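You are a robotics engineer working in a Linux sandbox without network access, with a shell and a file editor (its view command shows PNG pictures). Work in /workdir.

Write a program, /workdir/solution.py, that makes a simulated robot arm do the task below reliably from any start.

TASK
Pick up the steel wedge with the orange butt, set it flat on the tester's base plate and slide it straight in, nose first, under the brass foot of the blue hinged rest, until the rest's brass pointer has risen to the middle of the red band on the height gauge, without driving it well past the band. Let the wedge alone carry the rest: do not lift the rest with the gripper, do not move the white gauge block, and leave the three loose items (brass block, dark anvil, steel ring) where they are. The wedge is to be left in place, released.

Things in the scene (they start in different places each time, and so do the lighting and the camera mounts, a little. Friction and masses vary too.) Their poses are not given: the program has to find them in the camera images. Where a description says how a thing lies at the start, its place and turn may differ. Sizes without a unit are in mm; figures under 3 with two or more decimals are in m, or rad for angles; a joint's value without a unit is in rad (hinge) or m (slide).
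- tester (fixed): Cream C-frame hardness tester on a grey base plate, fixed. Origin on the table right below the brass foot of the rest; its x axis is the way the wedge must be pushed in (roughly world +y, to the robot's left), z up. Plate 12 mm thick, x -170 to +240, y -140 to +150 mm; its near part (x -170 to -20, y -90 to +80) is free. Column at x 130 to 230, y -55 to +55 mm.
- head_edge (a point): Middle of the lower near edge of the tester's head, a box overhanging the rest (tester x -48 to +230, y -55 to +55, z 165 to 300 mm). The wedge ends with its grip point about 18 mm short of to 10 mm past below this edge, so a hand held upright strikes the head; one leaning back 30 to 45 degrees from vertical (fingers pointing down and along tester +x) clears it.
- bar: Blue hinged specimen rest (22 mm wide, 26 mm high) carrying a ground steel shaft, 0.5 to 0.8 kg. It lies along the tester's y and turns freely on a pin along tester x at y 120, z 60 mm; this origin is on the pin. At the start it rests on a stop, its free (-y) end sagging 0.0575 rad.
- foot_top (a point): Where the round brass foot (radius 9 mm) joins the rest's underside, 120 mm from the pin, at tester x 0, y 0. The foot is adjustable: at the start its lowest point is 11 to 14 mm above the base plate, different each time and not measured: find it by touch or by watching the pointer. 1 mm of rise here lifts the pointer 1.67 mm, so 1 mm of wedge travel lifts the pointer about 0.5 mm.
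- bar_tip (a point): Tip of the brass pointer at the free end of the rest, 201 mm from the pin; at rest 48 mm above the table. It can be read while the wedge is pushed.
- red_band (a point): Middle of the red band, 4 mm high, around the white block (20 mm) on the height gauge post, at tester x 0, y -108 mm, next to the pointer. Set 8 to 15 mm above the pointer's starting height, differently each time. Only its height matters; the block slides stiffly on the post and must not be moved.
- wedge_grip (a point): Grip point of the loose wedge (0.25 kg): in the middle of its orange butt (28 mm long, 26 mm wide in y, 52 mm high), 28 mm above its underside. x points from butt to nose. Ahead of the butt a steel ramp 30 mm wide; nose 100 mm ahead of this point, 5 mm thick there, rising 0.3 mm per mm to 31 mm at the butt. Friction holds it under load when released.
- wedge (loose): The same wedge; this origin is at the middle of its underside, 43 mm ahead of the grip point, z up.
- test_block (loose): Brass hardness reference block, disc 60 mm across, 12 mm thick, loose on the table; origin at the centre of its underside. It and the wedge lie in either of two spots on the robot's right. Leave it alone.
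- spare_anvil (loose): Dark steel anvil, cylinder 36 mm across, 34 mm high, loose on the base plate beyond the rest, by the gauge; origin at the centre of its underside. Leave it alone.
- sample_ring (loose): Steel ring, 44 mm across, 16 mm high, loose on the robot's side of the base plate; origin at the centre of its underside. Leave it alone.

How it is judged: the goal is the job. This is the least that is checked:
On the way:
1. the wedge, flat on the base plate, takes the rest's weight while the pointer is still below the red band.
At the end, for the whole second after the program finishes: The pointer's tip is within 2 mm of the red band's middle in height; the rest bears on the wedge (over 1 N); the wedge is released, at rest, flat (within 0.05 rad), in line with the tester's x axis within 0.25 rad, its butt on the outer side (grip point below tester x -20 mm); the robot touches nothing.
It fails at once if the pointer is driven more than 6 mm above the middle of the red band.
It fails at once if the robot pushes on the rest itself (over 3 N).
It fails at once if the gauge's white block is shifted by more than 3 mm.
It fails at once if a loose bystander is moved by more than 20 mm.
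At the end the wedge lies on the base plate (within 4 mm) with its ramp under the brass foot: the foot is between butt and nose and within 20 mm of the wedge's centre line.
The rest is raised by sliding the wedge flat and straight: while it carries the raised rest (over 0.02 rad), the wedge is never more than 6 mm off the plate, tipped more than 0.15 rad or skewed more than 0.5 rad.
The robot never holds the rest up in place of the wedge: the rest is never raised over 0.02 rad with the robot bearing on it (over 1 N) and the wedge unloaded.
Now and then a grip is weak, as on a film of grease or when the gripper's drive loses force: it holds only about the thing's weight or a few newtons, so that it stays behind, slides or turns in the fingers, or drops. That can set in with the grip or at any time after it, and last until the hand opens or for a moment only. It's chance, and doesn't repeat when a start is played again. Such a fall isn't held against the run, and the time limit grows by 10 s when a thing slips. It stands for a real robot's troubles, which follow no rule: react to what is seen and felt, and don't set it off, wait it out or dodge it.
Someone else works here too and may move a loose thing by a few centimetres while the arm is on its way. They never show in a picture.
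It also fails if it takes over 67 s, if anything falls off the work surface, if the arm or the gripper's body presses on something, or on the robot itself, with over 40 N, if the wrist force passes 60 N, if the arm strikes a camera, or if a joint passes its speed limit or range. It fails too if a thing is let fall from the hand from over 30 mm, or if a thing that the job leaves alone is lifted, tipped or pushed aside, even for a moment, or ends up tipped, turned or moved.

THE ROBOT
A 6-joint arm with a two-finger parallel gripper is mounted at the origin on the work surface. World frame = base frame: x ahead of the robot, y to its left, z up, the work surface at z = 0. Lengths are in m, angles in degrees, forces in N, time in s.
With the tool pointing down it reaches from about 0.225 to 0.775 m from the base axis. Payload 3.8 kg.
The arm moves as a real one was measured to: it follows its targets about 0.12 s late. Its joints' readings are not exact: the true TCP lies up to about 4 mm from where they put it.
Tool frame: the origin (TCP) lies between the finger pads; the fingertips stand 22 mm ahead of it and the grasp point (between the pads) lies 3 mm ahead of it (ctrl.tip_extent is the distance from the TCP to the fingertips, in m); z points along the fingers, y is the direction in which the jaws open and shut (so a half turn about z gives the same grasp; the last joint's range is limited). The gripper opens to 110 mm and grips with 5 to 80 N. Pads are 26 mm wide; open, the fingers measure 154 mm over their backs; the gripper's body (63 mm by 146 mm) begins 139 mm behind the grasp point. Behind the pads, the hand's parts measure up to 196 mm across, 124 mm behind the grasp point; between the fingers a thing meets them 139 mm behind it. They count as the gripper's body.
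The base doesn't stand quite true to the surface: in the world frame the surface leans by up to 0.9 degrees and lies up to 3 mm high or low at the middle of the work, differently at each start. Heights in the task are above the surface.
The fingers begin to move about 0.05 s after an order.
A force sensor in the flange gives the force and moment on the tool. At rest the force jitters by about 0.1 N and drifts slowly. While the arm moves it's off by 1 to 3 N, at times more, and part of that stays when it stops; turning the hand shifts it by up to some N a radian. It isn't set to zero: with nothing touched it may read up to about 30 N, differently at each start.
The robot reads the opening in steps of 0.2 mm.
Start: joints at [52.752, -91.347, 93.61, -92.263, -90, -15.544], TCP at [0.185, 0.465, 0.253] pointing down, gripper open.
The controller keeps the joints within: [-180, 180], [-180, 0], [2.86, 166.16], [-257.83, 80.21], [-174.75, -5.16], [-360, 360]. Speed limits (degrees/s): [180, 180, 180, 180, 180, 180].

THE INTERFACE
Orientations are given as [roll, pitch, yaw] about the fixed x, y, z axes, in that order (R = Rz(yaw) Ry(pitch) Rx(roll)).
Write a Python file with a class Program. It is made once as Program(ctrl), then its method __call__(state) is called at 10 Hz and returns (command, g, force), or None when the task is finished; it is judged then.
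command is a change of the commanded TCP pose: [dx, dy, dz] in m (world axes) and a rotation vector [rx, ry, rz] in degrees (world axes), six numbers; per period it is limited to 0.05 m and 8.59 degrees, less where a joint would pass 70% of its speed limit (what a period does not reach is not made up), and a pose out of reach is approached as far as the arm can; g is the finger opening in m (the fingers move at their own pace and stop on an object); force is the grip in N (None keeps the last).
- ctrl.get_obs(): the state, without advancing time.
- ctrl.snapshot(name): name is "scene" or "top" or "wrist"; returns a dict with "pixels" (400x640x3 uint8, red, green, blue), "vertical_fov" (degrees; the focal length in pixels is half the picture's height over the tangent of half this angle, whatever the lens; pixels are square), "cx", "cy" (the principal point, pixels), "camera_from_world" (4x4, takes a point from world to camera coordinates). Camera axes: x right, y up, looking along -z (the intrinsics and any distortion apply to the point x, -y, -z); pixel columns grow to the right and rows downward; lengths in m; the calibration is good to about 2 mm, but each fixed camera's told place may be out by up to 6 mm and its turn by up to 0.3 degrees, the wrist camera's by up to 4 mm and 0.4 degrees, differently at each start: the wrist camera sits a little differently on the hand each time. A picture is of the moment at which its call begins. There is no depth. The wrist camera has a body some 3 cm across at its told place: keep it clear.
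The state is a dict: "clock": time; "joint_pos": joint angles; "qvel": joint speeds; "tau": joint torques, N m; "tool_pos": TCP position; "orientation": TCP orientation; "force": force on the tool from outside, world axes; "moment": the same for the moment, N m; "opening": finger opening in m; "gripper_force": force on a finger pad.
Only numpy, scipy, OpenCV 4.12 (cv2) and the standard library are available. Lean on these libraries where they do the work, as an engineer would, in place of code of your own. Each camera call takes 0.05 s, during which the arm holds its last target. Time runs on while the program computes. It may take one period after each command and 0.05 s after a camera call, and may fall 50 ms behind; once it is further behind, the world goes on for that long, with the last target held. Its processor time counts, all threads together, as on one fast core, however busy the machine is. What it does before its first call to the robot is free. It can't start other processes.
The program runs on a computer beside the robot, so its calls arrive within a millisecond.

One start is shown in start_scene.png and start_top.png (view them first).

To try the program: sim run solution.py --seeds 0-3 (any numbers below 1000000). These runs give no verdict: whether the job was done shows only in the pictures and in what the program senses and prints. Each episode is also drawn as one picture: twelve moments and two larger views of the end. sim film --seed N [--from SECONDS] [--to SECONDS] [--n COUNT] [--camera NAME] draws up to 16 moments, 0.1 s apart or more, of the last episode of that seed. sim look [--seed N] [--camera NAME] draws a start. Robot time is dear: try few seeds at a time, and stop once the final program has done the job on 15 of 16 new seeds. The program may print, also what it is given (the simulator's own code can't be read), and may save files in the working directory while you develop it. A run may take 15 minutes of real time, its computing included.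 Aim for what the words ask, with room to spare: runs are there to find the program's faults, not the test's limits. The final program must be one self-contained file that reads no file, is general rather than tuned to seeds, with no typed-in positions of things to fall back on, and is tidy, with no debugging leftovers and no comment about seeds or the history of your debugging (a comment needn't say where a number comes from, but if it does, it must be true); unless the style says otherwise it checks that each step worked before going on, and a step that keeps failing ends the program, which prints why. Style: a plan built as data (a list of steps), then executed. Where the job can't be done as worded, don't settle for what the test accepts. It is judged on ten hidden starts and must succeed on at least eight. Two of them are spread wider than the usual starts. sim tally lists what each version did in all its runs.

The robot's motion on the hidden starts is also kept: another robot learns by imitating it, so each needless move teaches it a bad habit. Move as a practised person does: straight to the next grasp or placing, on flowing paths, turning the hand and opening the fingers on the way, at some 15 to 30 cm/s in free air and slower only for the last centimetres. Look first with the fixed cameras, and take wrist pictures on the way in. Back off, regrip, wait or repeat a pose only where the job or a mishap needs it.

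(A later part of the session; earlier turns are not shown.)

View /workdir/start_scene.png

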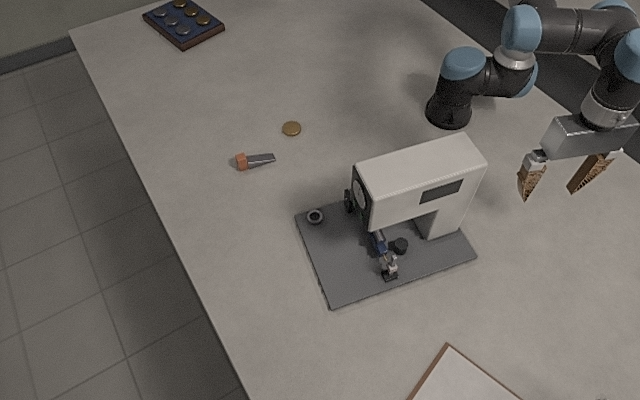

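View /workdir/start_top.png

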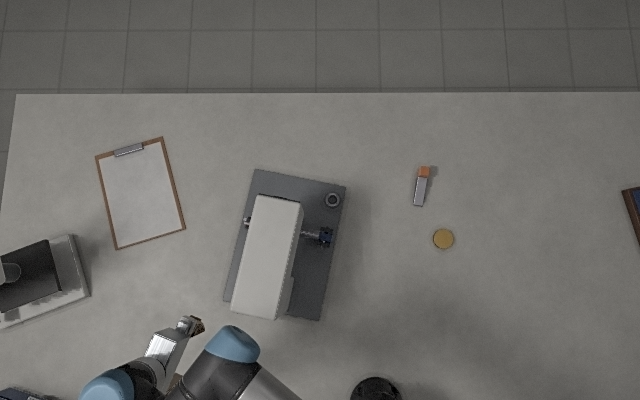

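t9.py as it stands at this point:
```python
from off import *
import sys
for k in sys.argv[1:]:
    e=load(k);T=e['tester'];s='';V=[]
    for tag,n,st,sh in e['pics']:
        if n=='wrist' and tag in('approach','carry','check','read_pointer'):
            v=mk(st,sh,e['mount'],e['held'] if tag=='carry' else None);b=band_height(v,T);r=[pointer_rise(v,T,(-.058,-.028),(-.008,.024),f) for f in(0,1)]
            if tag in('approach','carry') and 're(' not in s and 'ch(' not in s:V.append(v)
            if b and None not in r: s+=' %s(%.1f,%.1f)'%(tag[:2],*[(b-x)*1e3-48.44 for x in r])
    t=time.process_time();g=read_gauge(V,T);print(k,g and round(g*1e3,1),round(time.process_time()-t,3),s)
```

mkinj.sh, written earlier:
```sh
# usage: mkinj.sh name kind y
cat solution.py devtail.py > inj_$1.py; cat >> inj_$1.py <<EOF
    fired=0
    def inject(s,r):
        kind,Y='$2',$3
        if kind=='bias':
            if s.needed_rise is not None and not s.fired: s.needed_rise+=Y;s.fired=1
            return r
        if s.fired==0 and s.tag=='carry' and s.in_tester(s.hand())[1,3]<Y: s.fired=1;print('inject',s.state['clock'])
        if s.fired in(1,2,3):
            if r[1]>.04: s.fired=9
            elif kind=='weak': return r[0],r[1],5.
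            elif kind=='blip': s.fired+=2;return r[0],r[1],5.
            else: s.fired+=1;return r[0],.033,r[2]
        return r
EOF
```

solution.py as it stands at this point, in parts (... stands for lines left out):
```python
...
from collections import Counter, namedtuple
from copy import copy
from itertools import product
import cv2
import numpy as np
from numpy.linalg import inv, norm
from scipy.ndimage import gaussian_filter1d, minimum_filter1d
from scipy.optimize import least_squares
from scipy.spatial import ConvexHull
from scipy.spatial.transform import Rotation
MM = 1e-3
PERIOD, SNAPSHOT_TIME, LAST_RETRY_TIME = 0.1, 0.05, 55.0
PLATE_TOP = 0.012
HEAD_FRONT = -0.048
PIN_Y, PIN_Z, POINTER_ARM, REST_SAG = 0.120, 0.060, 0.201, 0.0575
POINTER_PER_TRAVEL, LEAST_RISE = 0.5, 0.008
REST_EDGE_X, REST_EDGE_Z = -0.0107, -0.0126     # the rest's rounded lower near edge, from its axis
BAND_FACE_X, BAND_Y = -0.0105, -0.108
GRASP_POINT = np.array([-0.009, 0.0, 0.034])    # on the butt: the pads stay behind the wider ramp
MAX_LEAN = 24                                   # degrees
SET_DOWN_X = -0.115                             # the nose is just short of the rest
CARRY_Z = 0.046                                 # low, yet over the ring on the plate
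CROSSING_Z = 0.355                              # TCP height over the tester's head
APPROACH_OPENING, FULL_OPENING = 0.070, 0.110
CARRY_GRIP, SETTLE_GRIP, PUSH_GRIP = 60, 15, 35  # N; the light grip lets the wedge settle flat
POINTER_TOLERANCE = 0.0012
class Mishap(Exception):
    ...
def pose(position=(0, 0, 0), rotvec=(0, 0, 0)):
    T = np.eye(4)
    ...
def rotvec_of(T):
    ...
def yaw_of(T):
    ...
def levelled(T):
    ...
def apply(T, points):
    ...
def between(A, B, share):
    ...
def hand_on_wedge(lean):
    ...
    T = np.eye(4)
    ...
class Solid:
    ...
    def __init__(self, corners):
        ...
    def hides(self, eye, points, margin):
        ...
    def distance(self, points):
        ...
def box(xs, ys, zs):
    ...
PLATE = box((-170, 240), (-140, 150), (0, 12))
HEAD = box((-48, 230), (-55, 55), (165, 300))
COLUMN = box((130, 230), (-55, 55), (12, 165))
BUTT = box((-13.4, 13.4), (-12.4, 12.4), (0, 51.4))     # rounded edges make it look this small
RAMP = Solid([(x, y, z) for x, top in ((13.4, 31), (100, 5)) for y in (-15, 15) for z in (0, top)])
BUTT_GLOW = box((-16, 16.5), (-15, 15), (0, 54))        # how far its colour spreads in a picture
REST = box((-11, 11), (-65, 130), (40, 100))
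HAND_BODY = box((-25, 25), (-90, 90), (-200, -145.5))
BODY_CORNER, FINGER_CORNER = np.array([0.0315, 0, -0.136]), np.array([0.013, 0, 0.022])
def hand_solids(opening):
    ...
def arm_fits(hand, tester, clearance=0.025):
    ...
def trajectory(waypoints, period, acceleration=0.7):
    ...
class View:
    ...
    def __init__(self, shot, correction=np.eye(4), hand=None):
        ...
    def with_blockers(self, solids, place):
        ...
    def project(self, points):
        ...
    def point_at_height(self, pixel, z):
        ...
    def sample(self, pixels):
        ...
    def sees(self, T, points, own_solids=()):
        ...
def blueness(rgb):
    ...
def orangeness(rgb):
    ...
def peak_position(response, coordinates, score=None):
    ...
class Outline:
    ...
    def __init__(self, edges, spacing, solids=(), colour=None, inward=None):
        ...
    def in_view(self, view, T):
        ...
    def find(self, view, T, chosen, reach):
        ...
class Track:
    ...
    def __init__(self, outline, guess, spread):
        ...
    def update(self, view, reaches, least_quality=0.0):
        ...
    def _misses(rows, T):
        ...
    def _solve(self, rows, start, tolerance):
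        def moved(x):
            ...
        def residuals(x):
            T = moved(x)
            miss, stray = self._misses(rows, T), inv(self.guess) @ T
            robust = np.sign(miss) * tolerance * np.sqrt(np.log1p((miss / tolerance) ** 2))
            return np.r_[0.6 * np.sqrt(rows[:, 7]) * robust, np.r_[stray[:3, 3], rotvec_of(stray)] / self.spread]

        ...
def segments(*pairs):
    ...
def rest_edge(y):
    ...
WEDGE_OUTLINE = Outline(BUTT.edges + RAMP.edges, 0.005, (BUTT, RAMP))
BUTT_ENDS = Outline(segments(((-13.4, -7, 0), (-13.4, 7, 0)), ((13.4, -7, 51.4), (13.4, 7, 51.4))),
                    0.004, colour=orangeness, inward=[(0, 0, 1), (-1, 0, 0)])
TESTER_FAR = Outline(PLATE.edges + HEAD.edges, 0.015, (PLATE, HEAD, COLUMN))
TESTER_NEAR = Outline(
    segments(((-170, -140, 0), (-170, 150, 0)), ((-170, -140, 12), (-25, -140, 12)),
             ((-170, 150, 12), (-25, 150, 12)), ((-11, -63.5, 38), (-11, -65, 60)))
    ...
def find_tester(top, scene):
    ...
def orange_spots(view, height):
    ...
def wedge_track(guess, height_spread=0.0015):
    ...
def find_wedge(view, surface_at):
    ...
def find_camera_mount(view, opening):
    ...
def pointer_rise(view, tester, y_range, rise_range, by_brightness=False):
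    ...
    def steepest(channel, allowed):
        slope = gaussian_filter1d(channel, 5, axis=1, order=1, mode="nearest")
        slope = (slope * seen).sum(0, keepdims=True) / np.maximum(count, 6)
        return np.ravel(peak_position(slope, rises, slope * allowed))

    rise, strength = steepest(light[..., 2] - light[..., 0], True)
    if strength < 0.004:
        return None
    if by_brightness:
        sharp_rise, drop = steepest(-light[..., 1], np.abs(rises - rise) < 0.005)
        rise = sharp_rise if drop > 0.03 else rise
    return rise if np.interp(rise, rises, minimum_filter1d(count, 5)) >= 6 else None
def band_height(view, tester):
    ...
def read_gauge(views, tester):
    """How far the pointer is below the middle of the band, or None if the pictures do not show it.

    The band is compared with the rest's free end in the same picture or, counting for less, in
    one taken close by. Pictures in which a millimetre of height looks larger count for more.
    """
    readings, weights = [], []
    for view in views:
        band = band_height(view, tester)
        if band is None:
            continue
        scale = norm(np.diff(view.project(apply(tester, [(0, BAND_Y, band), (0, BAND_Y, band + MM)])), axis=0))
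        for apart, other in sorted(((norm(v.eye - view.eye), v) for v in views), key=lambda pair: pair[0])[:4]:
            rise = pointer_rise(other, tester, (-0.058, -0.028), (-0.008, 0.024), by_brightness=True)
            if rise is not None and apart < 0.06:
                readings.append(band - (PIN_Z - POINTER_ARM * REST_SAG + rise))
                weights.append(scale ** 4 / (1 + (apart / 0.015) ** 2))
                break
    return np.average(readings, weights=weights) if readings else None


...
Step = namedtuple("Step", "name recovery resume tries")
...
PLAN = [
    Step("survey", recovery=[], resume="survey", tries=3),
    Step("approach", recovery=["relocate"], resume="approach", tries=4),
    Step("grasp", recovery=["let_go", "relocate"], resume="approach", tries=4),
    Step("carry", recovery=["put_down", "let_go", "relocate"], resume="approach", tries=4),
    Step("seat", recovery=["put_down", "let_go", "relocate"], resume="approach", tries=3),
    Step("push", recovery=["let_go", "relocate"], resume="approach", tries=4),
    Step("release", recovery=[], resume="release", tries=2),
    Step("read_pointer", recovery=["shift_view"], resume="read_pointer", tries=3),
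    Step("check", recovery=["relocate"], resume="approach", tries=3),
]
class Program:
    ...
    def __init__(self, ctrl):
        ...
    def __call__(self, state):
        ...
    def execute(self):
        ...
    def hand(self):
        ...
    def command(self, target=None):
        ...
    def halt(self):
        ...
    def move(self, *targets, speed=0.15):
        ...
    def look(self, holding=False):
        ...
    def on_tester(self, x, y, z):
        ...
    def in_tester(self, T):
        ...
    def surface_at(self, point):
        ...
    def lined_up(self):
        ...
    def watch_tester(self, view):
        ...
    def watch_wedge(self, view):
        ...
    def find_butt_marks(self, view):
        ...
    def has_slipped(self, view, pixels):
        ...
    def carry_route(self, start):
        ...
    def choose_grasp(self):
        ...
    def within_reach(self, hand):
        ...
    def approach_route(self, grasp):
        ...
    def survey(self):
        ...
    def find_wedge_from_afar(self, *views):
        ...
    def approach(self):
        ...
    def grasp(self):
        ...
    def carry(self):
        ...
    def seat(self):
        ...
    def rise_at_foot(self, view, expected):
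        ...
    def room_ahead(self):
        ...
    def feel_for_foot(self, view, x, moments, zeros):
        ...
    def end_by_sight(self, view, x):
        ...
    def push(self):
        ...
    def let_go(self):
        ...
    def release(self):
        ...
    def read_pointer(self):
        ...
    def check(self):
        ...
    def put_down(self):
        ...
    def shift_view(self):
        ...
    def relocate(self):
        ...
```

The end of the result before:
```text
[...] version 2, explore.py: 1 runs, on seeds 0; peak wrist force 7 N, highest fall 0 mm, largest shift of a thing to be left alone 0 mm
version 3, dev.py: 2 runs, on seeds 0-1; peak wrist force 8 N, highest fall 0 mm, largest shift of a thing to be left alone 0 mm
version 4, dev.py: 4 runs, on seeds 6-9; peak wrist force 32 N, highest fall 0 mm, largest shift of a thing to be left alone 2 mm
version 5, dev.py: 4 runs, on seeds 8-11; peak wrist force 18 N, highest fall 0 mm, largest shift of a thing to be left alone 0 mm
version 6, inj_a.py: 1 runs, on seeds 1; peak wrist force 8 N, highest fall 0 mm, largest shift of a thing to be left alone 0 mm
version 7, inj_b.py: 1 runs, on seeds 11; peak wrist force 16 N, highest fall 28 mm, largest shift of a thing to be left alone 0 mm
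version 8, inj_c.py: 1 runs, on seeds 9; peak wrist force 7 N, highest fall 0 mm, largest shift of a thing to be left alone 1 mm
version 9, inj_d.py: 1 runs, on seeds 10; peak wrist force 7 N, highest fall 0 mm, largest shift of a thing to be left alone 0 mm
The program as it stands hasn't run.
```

```bash
cd /workdir && cat > t10.py <<'EOF'
from off import *
import sys
for k in sys.argv[1:]:
    e=load(k);T=e['tester'];s=''
    for tag,n,st,sh in e['pics']:
        if n=='wrist' and tag in('approach','carry','check','read_pointer'):
            v=mk(st,sh,e['mount'],e['held'] if tag=='carry' else None);r=[pointer_rise(v,T,(-.058,-.028),(-.008,.024),f) for f in(0,1)]
            ey=apply(inv(T),v.eye)-rest_edge(-.043)
            if band_height(v,T) and None not in r: s+=' %s(t%.1f d%.0f %.1f)'%(tag[:2],ey[2]/-ey[0],norm(ey)*1e3,(r[1]-r[0])*1e3)
    print(k,s)
EOF
ls L; python3 t10.py 1 2 3 4 5 6 7 8 9 10 11 12 2>&1 | cut -c1-400; cat off.py
```

```text
0.pkl
1.pkl
10
11
12
2.pkl
3.pkl
5
6
7
8
9
1  ap(t1.8 d507 1.7) ap(t1.4 d491 0.9) ca(t0.7 d407 0.2) ca(t0.7 d392 0.3) ch(t1.0 d327 0.9) ch(t1.0 d327 0.8)
2  ca(t0.7 d408 0.7) ca(t0.7 d394 0.2) ch(t1.0 d318 0.1) ch(t1.0 d319 0.4)
3  ca(t0.7 d414 0.0) ca(t0.7 d398 -0.5) ch(t1.0 d326 0.0) ch(t1.0 d326 0.0)
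Traceback (most recent call last):
  File "/workdir/t10.py", line 4, in <module>
    e=load(k);T=e['tester'];s=''
  File "/workdir/off.py", line 15, in load
    e=pickle.load(open(f'L/{k}/log.pkl','rb'));e['pics']=[pickle.load(open(f,'rb')) for f in sorted(glob.glob(f'L/{k}/p*.pkl'))];return e
                  ~~~~^^^^^^^^^^^^^^^^^^^^^^^
FileNotFoundError: [Errno 2] No such file or directory: 'L/4/log.pkl'
import pickle,time,numpy as np
from solution import *
np.set_printoptions(precision=2,suppress=True,linewidth=170)
class C:
    def __init__(s,d): s.d=d
    def get_obs(s): return s.d['st']
    def snapshot(s,n): return s.d[n]
def mk(st,sh,mount,held=None):
    p=Program(C({'st':st,'wrist':sh}));p.mount=mount;p.held=held;return p.look(held is not None)
def fmt(T): return '%s %s'%(T[:3,3]*1000,np.degrees(rotvec_of(T)))

import glob,os
def load(k):
    if os.path.exists(f'L/{k}.pkl'): return pickle.load(open(f'L/{k}.pkl','rb'))
    e=pickle.load(open(f'L/{k}/log.pkl','rb'));e['pics']=[pickle.load(open(f,'rb')) for f in sorted(glob.glob(f'L/{k}/p*.pkl'))];return e
def handof(st): p=Program(None);p.state=st;return p.hand()
if __name__=='__main__':
  for k in range(10):
    d=pickle.load(open(f'd/s{k}.pkl','rb'));p=Program(C(d));p.state=d['st'];p.target=p.hand();t=time.process_time()
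    list(p.survey());t=time.process_time()-t
    print(k,fmt(p.tester.pose),round(t,2),[(fmt(p.in_tester(w.pose)),round(float(w.quality),2)) if w else None for w in (find_wedge(View(d[n]),p.surface_at) for n in('top','scene'))])
```

```bash
cd /workdir && python3 t10.py 5 6 7 8 9 10 11 12 2>&1 | cut -c1-400
```

```text
5  ca(t0.7 d412 0.0) ca(t0.7 d399 0.0) ch(t1.0 d332 0.6) ch(t1.0 d333 0.9)
6  ap(t1.7 d494 0.6) ca(t0.7 d403 -0.0) ch(t1.1 d321 0.5) ch(t1.1 d321 0.2)
7  ca(t0.7 d414 0.0) ca(t0.7 d399 0.0) ch(t1.0 d330 0.7) ch(t1.0 d330 0.5)
8  ca(t0.9 d389 -0.5) ch(t1.4 d327 0.3) ch(t1.4 d328 0.8) ap(t1.4 d328 0.5) ch(t1.2 d334 1.0) ch(t1.2 d334 1.1) ap(t1.2 d334 1.0) ch(t1.2 d335 0.5) ch(t1.2 d335 0.4)
9  ca(t0.8 d410 -0.1) ca(t0.8 d410 0.3) re(t1.1 d330 1.0) re(t1.1 d330 0.8)
10  ca(t0.7 d418 0.0) ca(t0.7 d404 0.0) re(t1.0 d330 0.9) re(t1.0 d330 0.7)
11  ca(t0.9 d388 -0.2) re(t1.5 d318 -3.0) re(t1.5 d318 0.5) ap(t1.5 d318 -0.1) re(t1.2 d330 0.8) re(t1.2 d331 0.9)
12  ap(t1.7 d491 1.3) ca(t0.7 d401 0.3) re(t1.0 d321 0.4) re(t1.0 d321 0.2)
```

```bash
cd /workdir && python3 - <<'EOF'
s=open('solution.py').read()
s=s.replace("""        rise = sharp_rise if drop > 0.03 else rise
""","""        if drop > 0.03:                          # seen from steeply above, this drop reads too high
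            x, _, z = apply(inv(tester), view.eye) - rest_edge(ys[0])
            rise = sharp_rise - MM * np.clip(z / abs(x) - 0.6, 0, 1.2)
""")
open('solution.py','w').write(s)
EOF
python3 t9.py 1 2 3 5 6 7 8 9 10 11 12 | cut -c1-200; sh mkinj.sh e drop .05; sim run inj_e.py --seeds 13
```

```text
1 9.1 0.092  ap(10.1,9.5) ap(9.3,9.2) ca(9.3,9.2) ca(9.0,8.8) ch(0.5,-0.0) ch(0.2,-0.1)
2 8.7 0.082  ca(9.3,8.8) ca(8.8,8.7) ch(-1.1,-0.7) ch(-0.6,-0.5)
3 8.6 0.056  ca(8.1,8.1) ca(8.5,9.0) ch(-0.7,-0.7) ch(-0.6,-0.6)
5 8.5 0.06  ca(8.8,8.8) ca(8.2,8.2) ch(-0.1,-0.4) ch(0.2,-0.4)
6 14.4 0.04  ap(14.7,15.3) ca(14.2,14.3) ch(0.1,0.0) ch(-0.6,-0.3)
7 8.8 0.057  ca(8.8,8.8) ca(8.8,8.8) ch(-0.3,-0.6) ch(-0.3,-0.4)
8 13.5 0.046  ca(12.6,13.5) ch(5.6,6.0) ch(6.1,6.0) ap(5.6,5.9) ch(5.7,5.3) ch(6.0,5.4) ap(6.0,5.6) ch(6.3,6.4) ch(6.3,6.5)
9 8.1 0.068  ca(7.9,8.2) ca(8.2,8.1) re(-0.2,-0.7) re(-0.3,-0.6)
10 9.4 0.068  ca(9.5,9.5) ca(9.4,9.4) re(-0.3,-0.9) re(-0.8,-1.1)
11 13.5 0.05  ca(12.9,13.4) re(-5.9,-2.0) re(-3.0,-2.6) ap(-3.1,-2.1) re(1.0,0.8) re(1.2,0.8)
12 14.0 0.049  ap(14.3,14.1) ca(14.2,14.0) re(-0.5,-0.4) re(-0.7,-0.4)
seed 13: ran (17.23 s, 0.33 s of it while the program computed)
  peaks (forces smoothed over 0.04 s; joint_speed as a share of its limit): {'wrist_N': 18.93, 'joint_speed': 0.21}; upsets: ['wedge was moved 32 mm at 3.7 s']
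  printed:
    log 13
    inject 8.8083
    9.1 s, carry: the wedge slipped in the fingers
    Done: the pointer is +0.3 mm from the middle of the band.
    survey 0.0, approach 0.3, grasp 6.1, carry 6.6, put_down 9.1, relocate 9.7, approach 9.8, grasp 10.6, carry 11.1, seat 11.5, push 12.2, release 14.6, read_pointer 15.7, check 15.9
    tester [609.8 160.    3. ] 167 corr [6.  3.9 3.1] lean 20 need 13.3 read 13.3 goal 13.8 wedge [-54.1   0.   12.4] marks [0.6 0.6]
seed 13 drawn, picture: /workdir/pics/film_26_13.png
1 run
```

View /workdir/pics/film_26_13.png

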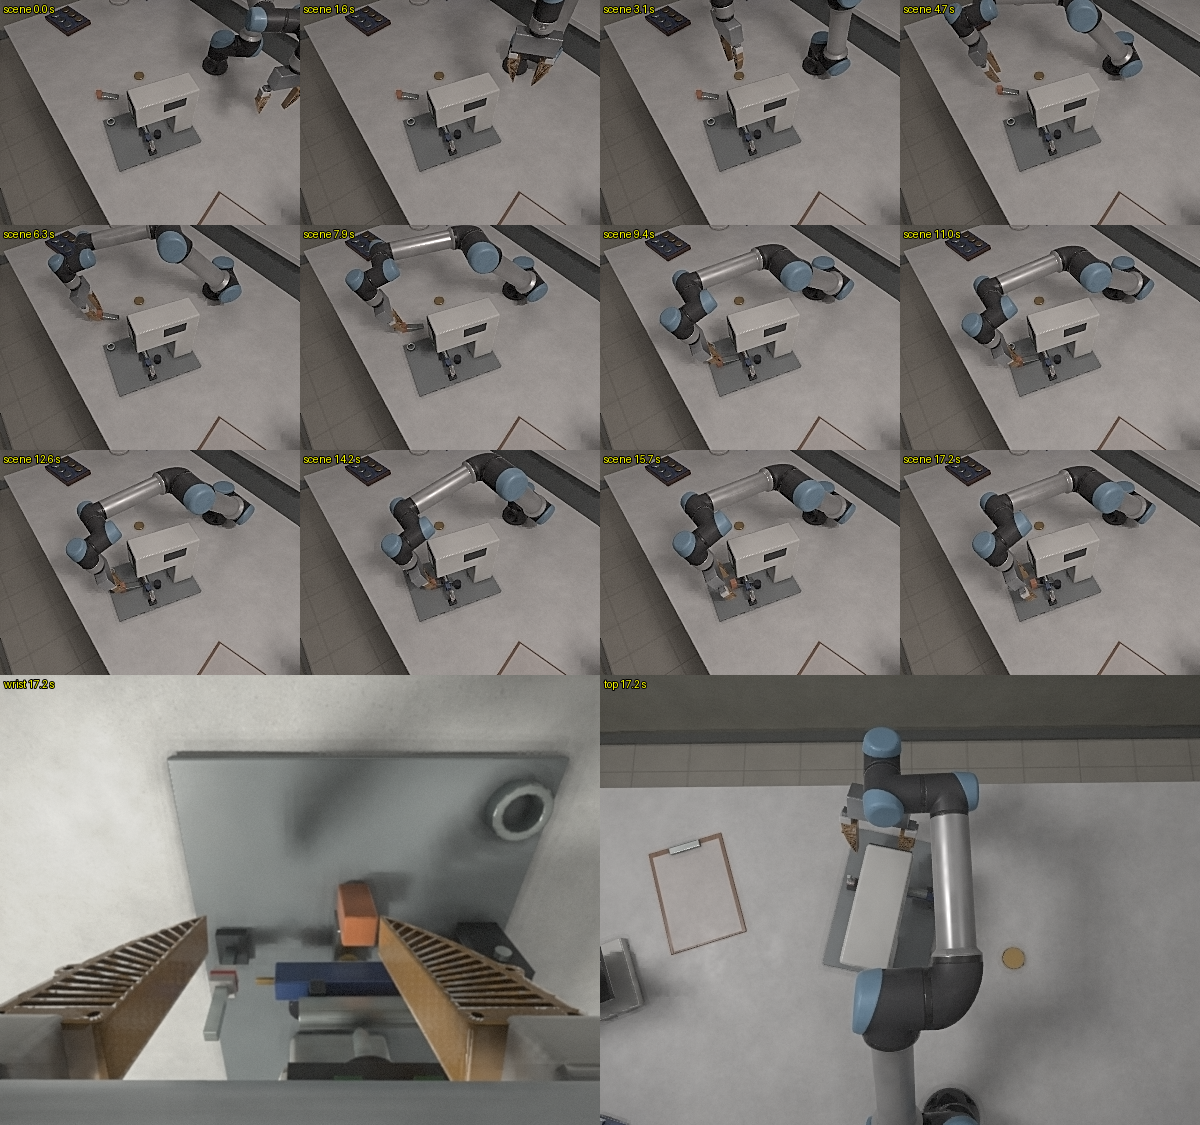

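```bash
cd /workdir && cat tr.py; python3 tr.py 13 grasp carry put_down relocate seat push | cut -c1-170; awk 'length>112{print FILENAME": "FNR": "length}' solution.py; python3 -m pyflakes solution.py 2>&1 | head
```

```text
import sys
from off import *
e=load(sys.argv[1]);T=e['tester'];Ti=inv(T);G=inv(e['held'])
pics=[p for p in e['pics'] if p[1]=='wrist']
for tag,st,cmd,op,gr in e['log']:
    if tag in sys.argv[2:] or len(sys.argv)==2:
        H=handof(st);s=''
        for p in pics:
            if abs(p[2]['clock']-st['clock'])<.02:
                v=mk(p[2],p[3],e['mount'],e['held'] if tag=='push' else None);r=pointer_rise(v,T,(-.012,.012),(-.005,.02));q=Program(None);q.held=e['held']
                s+=' rise %s marks %s'%(r and round(r*1e3,2),q.find_butt_marks(v))
        print(tag,'%.2f'%st['clock'],(Ti@H@G)[:3,3]*1e3,(Ti@cmd@G)[:3,3]*1e3,(st['force']@T[:3,:3]).round(1),st['moment']@T[:3,:3],round(st['opening']*1e3,1),round(st['gripper_force']),s)
grasp 6.11 [-133.85  338.49    0.73] [-132.73  337.93   -2.5 ] [  2.6 -25.3   6.8] [0.12 0.99 0.61] 69.9 0  rise None marks [0.32 2.9 ]
grasp 6.26 [-132.88  338.09   -2.06] [-132.73  337.93   -2.5 ] [  3.  -25.2   7.1] [0.13 1.   0.61] 69.9 0 
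grasp 6.36 [-132.77  337.96   -2.41] [-132.73  337.93   -2.5 ] [  2.7 -24.9   7.3] [0.13 0.99 0.62] 60.8 0 
grasp 6.46 [-132.77  337.9    -2.46] [-132.73  337.93   -2.5 ] [  1.3 -28.    7.9] [-0.45  1.23  0.35] 24.5 22 
carry 6.56 [-132.73  337.91   -2.48] [-132.74  337.96    5.35] [  2.7 -25.1   7.7] [0.13 0.96 0.62] 23.8 60  rise None marks [0.89 0.51]
carry 6.71 [-132.54  337.87   -1.38] [-132.78  337.66   26.34] [  3.  -24.8   3. ] [0.28 1.41 0.62] 23.8 60  rise None marks [0.79 0.66]
carry 6.86 [-132.4   337.81    7.72] [-133.3   326.68   42.39] [  3.1 -24.2   0.7] [0.32 1.45 0.6 ] 23.8 60  rise None marks [0.63 0.6 ]
carry 7.01 [-132.93  336.08   26.77] [-134.31  305.57   44.58] [  1.4 -22.1   2.7] [0.6  1.36 0.73] 23.8 60  rise None marks [1.02 0.56]
carry 7.16 [-133.78  324.59   41.07] [-135.4   282.98   45.33] [  3.4 -22.6   4.7] [0.67 1.24 0.8 ] 23.8 60  rise None marks [0.64 0.64]
carry 7.31 [-134.57  304.07   44.25] [-136.59  259.02   46.12] [  2.8 -22.3   4.4] [0.54 1.33 0.77] 23.8 60  rise None marks [0.8  0.58]
carry 7.46 [-135.61  281.36   45.17] [-137.87  233.72   47.13] [  3.7 -22.6   5.4] [0.48 1.36 0.81] 23.8 60  rise -2.44 marks [0.82 0.48]
carry 7.61 [-136.8   257.31   46.  ] [-138.97  206.35   48.06] [  3.7 -21.5   4.6] [0.44 1.38 0.81] 23.8 60  rise -2.35 marks [0.72 0.47]
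carry 7.76 [-138.08  231.83   46.98] [-139.49  177.04   48.49] [  2.7 -22.3   5.2] [0.38 1.39 0.84] 23.8 60  rise -1.96 marks [0.9  0.53]
carry 7.91 [-139.1   204.28   47.81] [-139.33  147.11   48.32] [  2.8 -22.    4.4] [0.32 1.42 0.84] 23.8 60  rise -2.03 marks [0.77 0.52]
carry 8.06 [-139.6   175.06   48.2 ] [-138.55  117.98   47.6 ] [  3.8 -21.8   4.6] [0.25 1.43 0.85] 23.8 60  rise None marks [0.87 0.45]
carry 8.21 [-139.39  145.25   48.01] [-137.43   90.74   46.62] [  3.6 -22.6   4.1] [0.17 1.43 0.84] 23.8 60  rise None marks [0.32 0.44]
carry 8.36 [-138.59  116.39   47.3 ] [-134.72   65.64   45.3 ] [  4.1 -23.6   3.6] [0.12 1.42 0.82] 23.8 60  rise None marks [0.36 0.48]
carry 8.51 [-137.25   89.37   46.25] [-130.3    42.33   43.62] [  3.7 -23.3   4. ] [0.08 1.47 0.82] 23.8 60  rise None marks [0.47 0.29]
carry 8.66 [-134.36   64.3    44.86] [-124.72   20.53   41.76] [  2.2 -23.8   4.7] [0.08 1.5  0.8 ] 23.8 60  rise None marks [0.53 0.32]
carry 8.81 [-129.92   41.11   43.15] [-119.49    3.03   36.67] [  4.2 -23.6   3.8] [0.05 1.51 0.79] 23.8 60  rise None marks [0.56 0.32]
carry 8.96 [-124.5    19.76   40.93] [-122.    11.4   38.8] [  4.4 -23.5   6.8] [-0.11  1.09  0.74] 29.3 0  rise -0.16 marks [-4.22  5.79]
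put_down 9.11 [-120.19    5.99   37.44] [-121.74   10.37   36.31] [  4.8 -27.2   6.2] [-0.61  0.97  0.56] 32.9 0 
put_down 9.21 [-121.5     9.43   37.99] [-121.39    8.97   32.93] [  3.3 -24.4   7. ] [-0.13  1.02  0.74] 33.1 0 
put_down 9.31 [-121.78    9.98   36.37] [-121.78    9.98   36.37] [  3.6 -21.6  16.1] [ 0.69 -0.03  1.21] 23.9 23 
put_down 9.41 [-121.82    9.8    36.26] [-121.78    9.98   36.37] [  6.  -21.9  21.7] [ 0.76 -1.46  1.05] 23.0 60 
put_down 9.51 [-121.77    9.95   36.49] [-121.78    9.98   36.37] [  4.7 -24.4   8.9] [-0.08  0.4   0.78] 23.0 60 
put_down 9.61 [-121.85    9.97   36.54] [-121.78    9.98   36.37] [  3.5 -25.2   6.5] [-0.27  1.05  0.68] 32.1 0 
relocate 9.71 [-121.82    9.96   36.36] [-121.78    9.98   36.37] [  3.4 -25.1   6.8] [-0.26  1.04  0.69] 62.5 0 
grasp 10.63 [-122.93   10.5    15.  ] [-122.96   10.49   12.08] [  3.  -24.8   6.6] [-0.31  1.04  0.68] 69.9 0  rise -0.1 marks [-1.5  4.2]
grasp 10.78 [-123.03   10.56   12.41] [-122.96   10.49   12.08] [  3.5 -25.3   6.3] [-0.31  1.06  0.69] 69.9 0 
grasp 10.88 [-122.98   10.5    12.14] [-122.96   10.49   12.08] [  3.6 -25.6   6.5] [-0.32  1.03  0.69] 60.8 0 
grasp 10.98 [-122.98   10.45   12.07] [-122.96   10.49   12.08] [  3.  -31.5   7.5] [-1.13  0.96  0.35] 24.5 21 
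carry 11.08 [-122.97   10.46   12.08] [-122.91   10.46   19.5 ] [  3.6 -25.9   6.8] [-0.37  1.03  0.68] 23.8 60  rise -0.04 marks [0.62 0.64]
carry 11.23 [-122.76   10.51   13.08] [-118.77    5.01   19.74] [  3.4 -25.7   2.7] [-0.31  1.49  0.7 ] 23.8 60  rise 0.12 marks [0.32 0.84]
carry 11.38 [-122.41    9.55   18.59] [-115.25    0.37   16.09] [  2.4 -24.4   4.2] [-0.18  1.51  0.74] 23.8 60  rise -0.02 marks [0.28 0.75]
seat 11.53 [-118.71    4.72   18.88] [-115.      0.01   16.09] [  3.2 -24.8   4.9] [-0.24  1.42  0.7 ] 23.8 60  rise 0.04 marks [0.18 0.72]
seat 11.68 [-115.49    0.78   16.23] [-115.      0.01   14.59] [  3.6 -24.4   4. ] [-0.31  1.41  0.64] 23.8 60 
seat 11.78 [-115.09    0.15   15.7 ] [-115.      0.     13.09] [  3.9 -24.7   4.7] [-0.28  1.4   0.66] 23.8 60 
seat 11.88 [-115.      0.06   14.47] [-115.     -0.     11.59] [  3.  -24.5   4.3] [-0.27  1.41  0.66] 23.8 60 
seat 11.98 [-114.97    0.05   13.01] [-115.     -0.01   10.09] [  3.3 -24.9   3.9] [-0.27  1.41  0.67] 23.8 60 
seat 12.08 [-115.03    0.     12.01] [-115.     -0.     11.61] [  5.  -23.8  14.8] [-0.03 -0.49  0.81] 23.8 60 
push 12.18 [-115.12    0.01   11.8 ] [-113.     -0.     11.85] [  5.1 -23.8  16.9] [ 0.   -0.65  0.78] 24.9 15  rise -0.08 marks [0.91 0.46]
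push 12.33 [-114.97    0.02   12.09] [-109.     -0.     11.88] [  1.6 -25.3  10. ] [-0.28  1.19  0.67] 24.9 15  rise 0.1 marks [0.44 0.74]
push 12.48 [-112.8    -0.02   12.08] [-104.     -0.     11.89] [  1.9 -25.6   9.1] [-0.31  1.2   0.69] 23.9 35  rise 0.13 marks [0.79 0.7 ]
push 12.63 [-108.84   -0.01   12.11] [-99.    -0.    11.88] [  1.7 -24.8   8.5] [-0.31  1.21  0.68] 23.9 35  rise 0.19 marks [0.88 0.65]
push 12.78 [-103.94   -0.03   12.13] [-94.    -0.    11.89] [  1.8 -25.4   8.9] [-0.31  1.21  0.68] 23.9 35  rise 0.35 marks [0.92 0.67]
push 12.93 [-98.95  -0.02  12.16] [-89.    -0.    11.92] [  1.9 -25.4   9.9] [-0.31  1.22  0.67] 23.9 35  rise 0.34 marks [0.55 0.64]
push 13.08 [-93.99  -0.01  12.19] [-84.    -0.    11.94] [  1.9 -24.8   9.6] [-0.3   1.19  0.68] 23.9 35  rise 0.55 marks [0.47 0.7 ]
push 13.23 [-88.96  -0.03  12.18] [-79.    -0.    11.95] [  1.6 -24.7   9.2] [-0.3   1.21  0.67] 23.9 35  rise 0.55 marks [0.62 0.74]
push 13.38 [-83.94  -0.05  12.21] [-74.    -0.    11.96] [  1.6 -25.2   8.9] [-0.3   1.18  0.68] 23.9 35  rise 0.52 marks [0.68 0.73]
push 13.53 [-79.32  -0.04  12.27] [-69.    -0.    11.93] [ -2.5 -25.4   8. ] [-0.34  2.45  0.66] 23.9 35  rise 1.12 marks [0.51 0.72]
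push 13.68 [-74.49   0.07  12.26] [-64.    -0.    11.94] [ -2.  -25.4   9.2] [-0.34  2.38  0.65] 23.9 35  rise 3.35 marks [0.59 0.82]
push 13.83 [-69.49   0.02  12.28] [-59.    -0.    11.94] [ -2.7 -25.1   8.7] [-0.33  2.36  0.66] 23.9 35  rise 6.12 marks [0.67 0.77]
push 13.98 [-64.51   0.03  12.29] [-54.85  -0.    11.94] [ -2.  -25.3   9.1] [-0.33  2.36  0.65] 23.9 35  rise 8.66 marks [0.57 0.68]
push 14.13 [-59.65   0.    12.32] [-53.6   -0.    11.94] [ -2.  -25.    8.7] [-0.33  2.32  0.64] 23.9 35  rise 10.81 marks [0.71 0.76]
push 14.28 [-55.88   0.03  12.31] [-53.18  -0.    11.92] [ -1.6 -25.2   8.3] [-0.31  2.22  0.64] 23.9 35  rise 12.91 marks [0.84 0.58]
push 14.43 [-54.53   0.02  12.39] [-52.77  -0.    11.93] [ -2.1 -25.6   9.3] [-0.33  2.17  0.68] 23.9 35  rise 13.34 marks [0.44 0.67]
solution.py: 342: 113
```

```bash
cd /workdir && python3 - <<'EOF'
s=open('solution.py').read()
s=s.replace("""            return np.r_[0.6 * np.sqrt(rows[:, 7]) * robust, np.r_[stray[:3, 3], rotvec_of(stray)] / self.spread]
""","""            prior = np.r_[stray[:3, 3], rotvec_of(stray)] / self.spread
            return np.r_[0.6 * np.sqrt(rows[:, 7]) * robust, prior]
""")
s=s.replace("""        scale = norm(np.diff(view.project(apply(tester, [(0, BAND_Y, band), (0, BAND_Y, band + MM)])), axis=0))
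        for apart, other in sorted(((norm(v.eye - view.eye), v) for v in views), key=lambda pair: pair[0])[:4]:
""","""        low, high = view.project(apply(tester, [(0, BAND_Y, band), (0, BAND_Y, band + MM)]))
        for other in sorted(views, key=lambda v: norm(v.eye - view.eye))[:4]:
            apart = norm(other.eye - view.eye)
""").replace("weights.append(scale ** 4 /","weights.append(norm(high - low) ** 4 /")
open('solution.py','w').write(s)
import re,collections
w=collections.Counter(re.findall(r'[A-Za-z_]\w+',s))
import ast
names=set()
for n in ast.walk(ast.parse(s)):
    if isinstance(n,(ast.FunctionDef,ast.ClassDef)): names.add(n.name)
    if isinstance(n,ast.Name) and isinstance(n.ctx,ast.Store): names.add(n.id)
    if isinstance(n,ast.alias): names.add(n.asname or n.name)
print([n for n in names if w[n]==1])
EOF
python3 t9.py 13 | cut -c1-200; sim run solution.py --seeds 100-103
```

```text
['Program', '__call__']
13 13.3 0.085  ap(15.0,14.1) ca(13.3,13.3) ca(13.2,13.0) re(-0.3,-0.3) re(-0.1,-0.4)
seed 100: ran (14.81 s, 0.11 s of it while the program computed)
  peaks (forces smoothed over 0.04 s; joint_speed as a share of its limit): {'wrist_N': 12.04, 'joint_speed': 0.22}
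  printed:
    Done: the pointer is -0.0 mm from the middle of the band.
seed 101: ran (15.24 s, 0.14 s of it while the program computed)
  peaks (forces smoothed over 0.04 s; joint_speed as a share of its limit): {'wrist_N': 11.43, 'joint_speed': 0.22}
  printed:
    Done: the pointer is +0.0 mm from the middle of the band.
seed 102: ran (14.47 s, 0.12 s of it while the program computed)
  peaks (forces smoothed over 0.04 s; joint_speed as a share of its limit): {'wrist_N': 11.72, 'joint_speed': 0.19}; upsets: ['wedge was moved 26 mm at 3.8 s']
  printed:
    Done: the pointer is +0.4 mm from the middle of the band.
seed 103: ran (14.6 s, 0.15 s of it while the program computed)
  peaks (forces smoothed over 0.04 s; joint_speed as a share of its limit): {'wrist_N': 12.81, 'joint_speed': 0.22}; upsets: ['wedge was moved 18 mm at 3.5 s']
  printed:
    Done: the pointer is +0.6 mm from the middle of the band.
seed 100 drawn, picture: /workdir/pics/film_30_100.png
seed 101 drawn, picture: /workdir/pics/film_30_101.png
seed 102 drawn, picture: /workdir/pics/film_30_102.png
seed 103 drawn, picture: /workdir/pics/film_30_103.png
4 run
```

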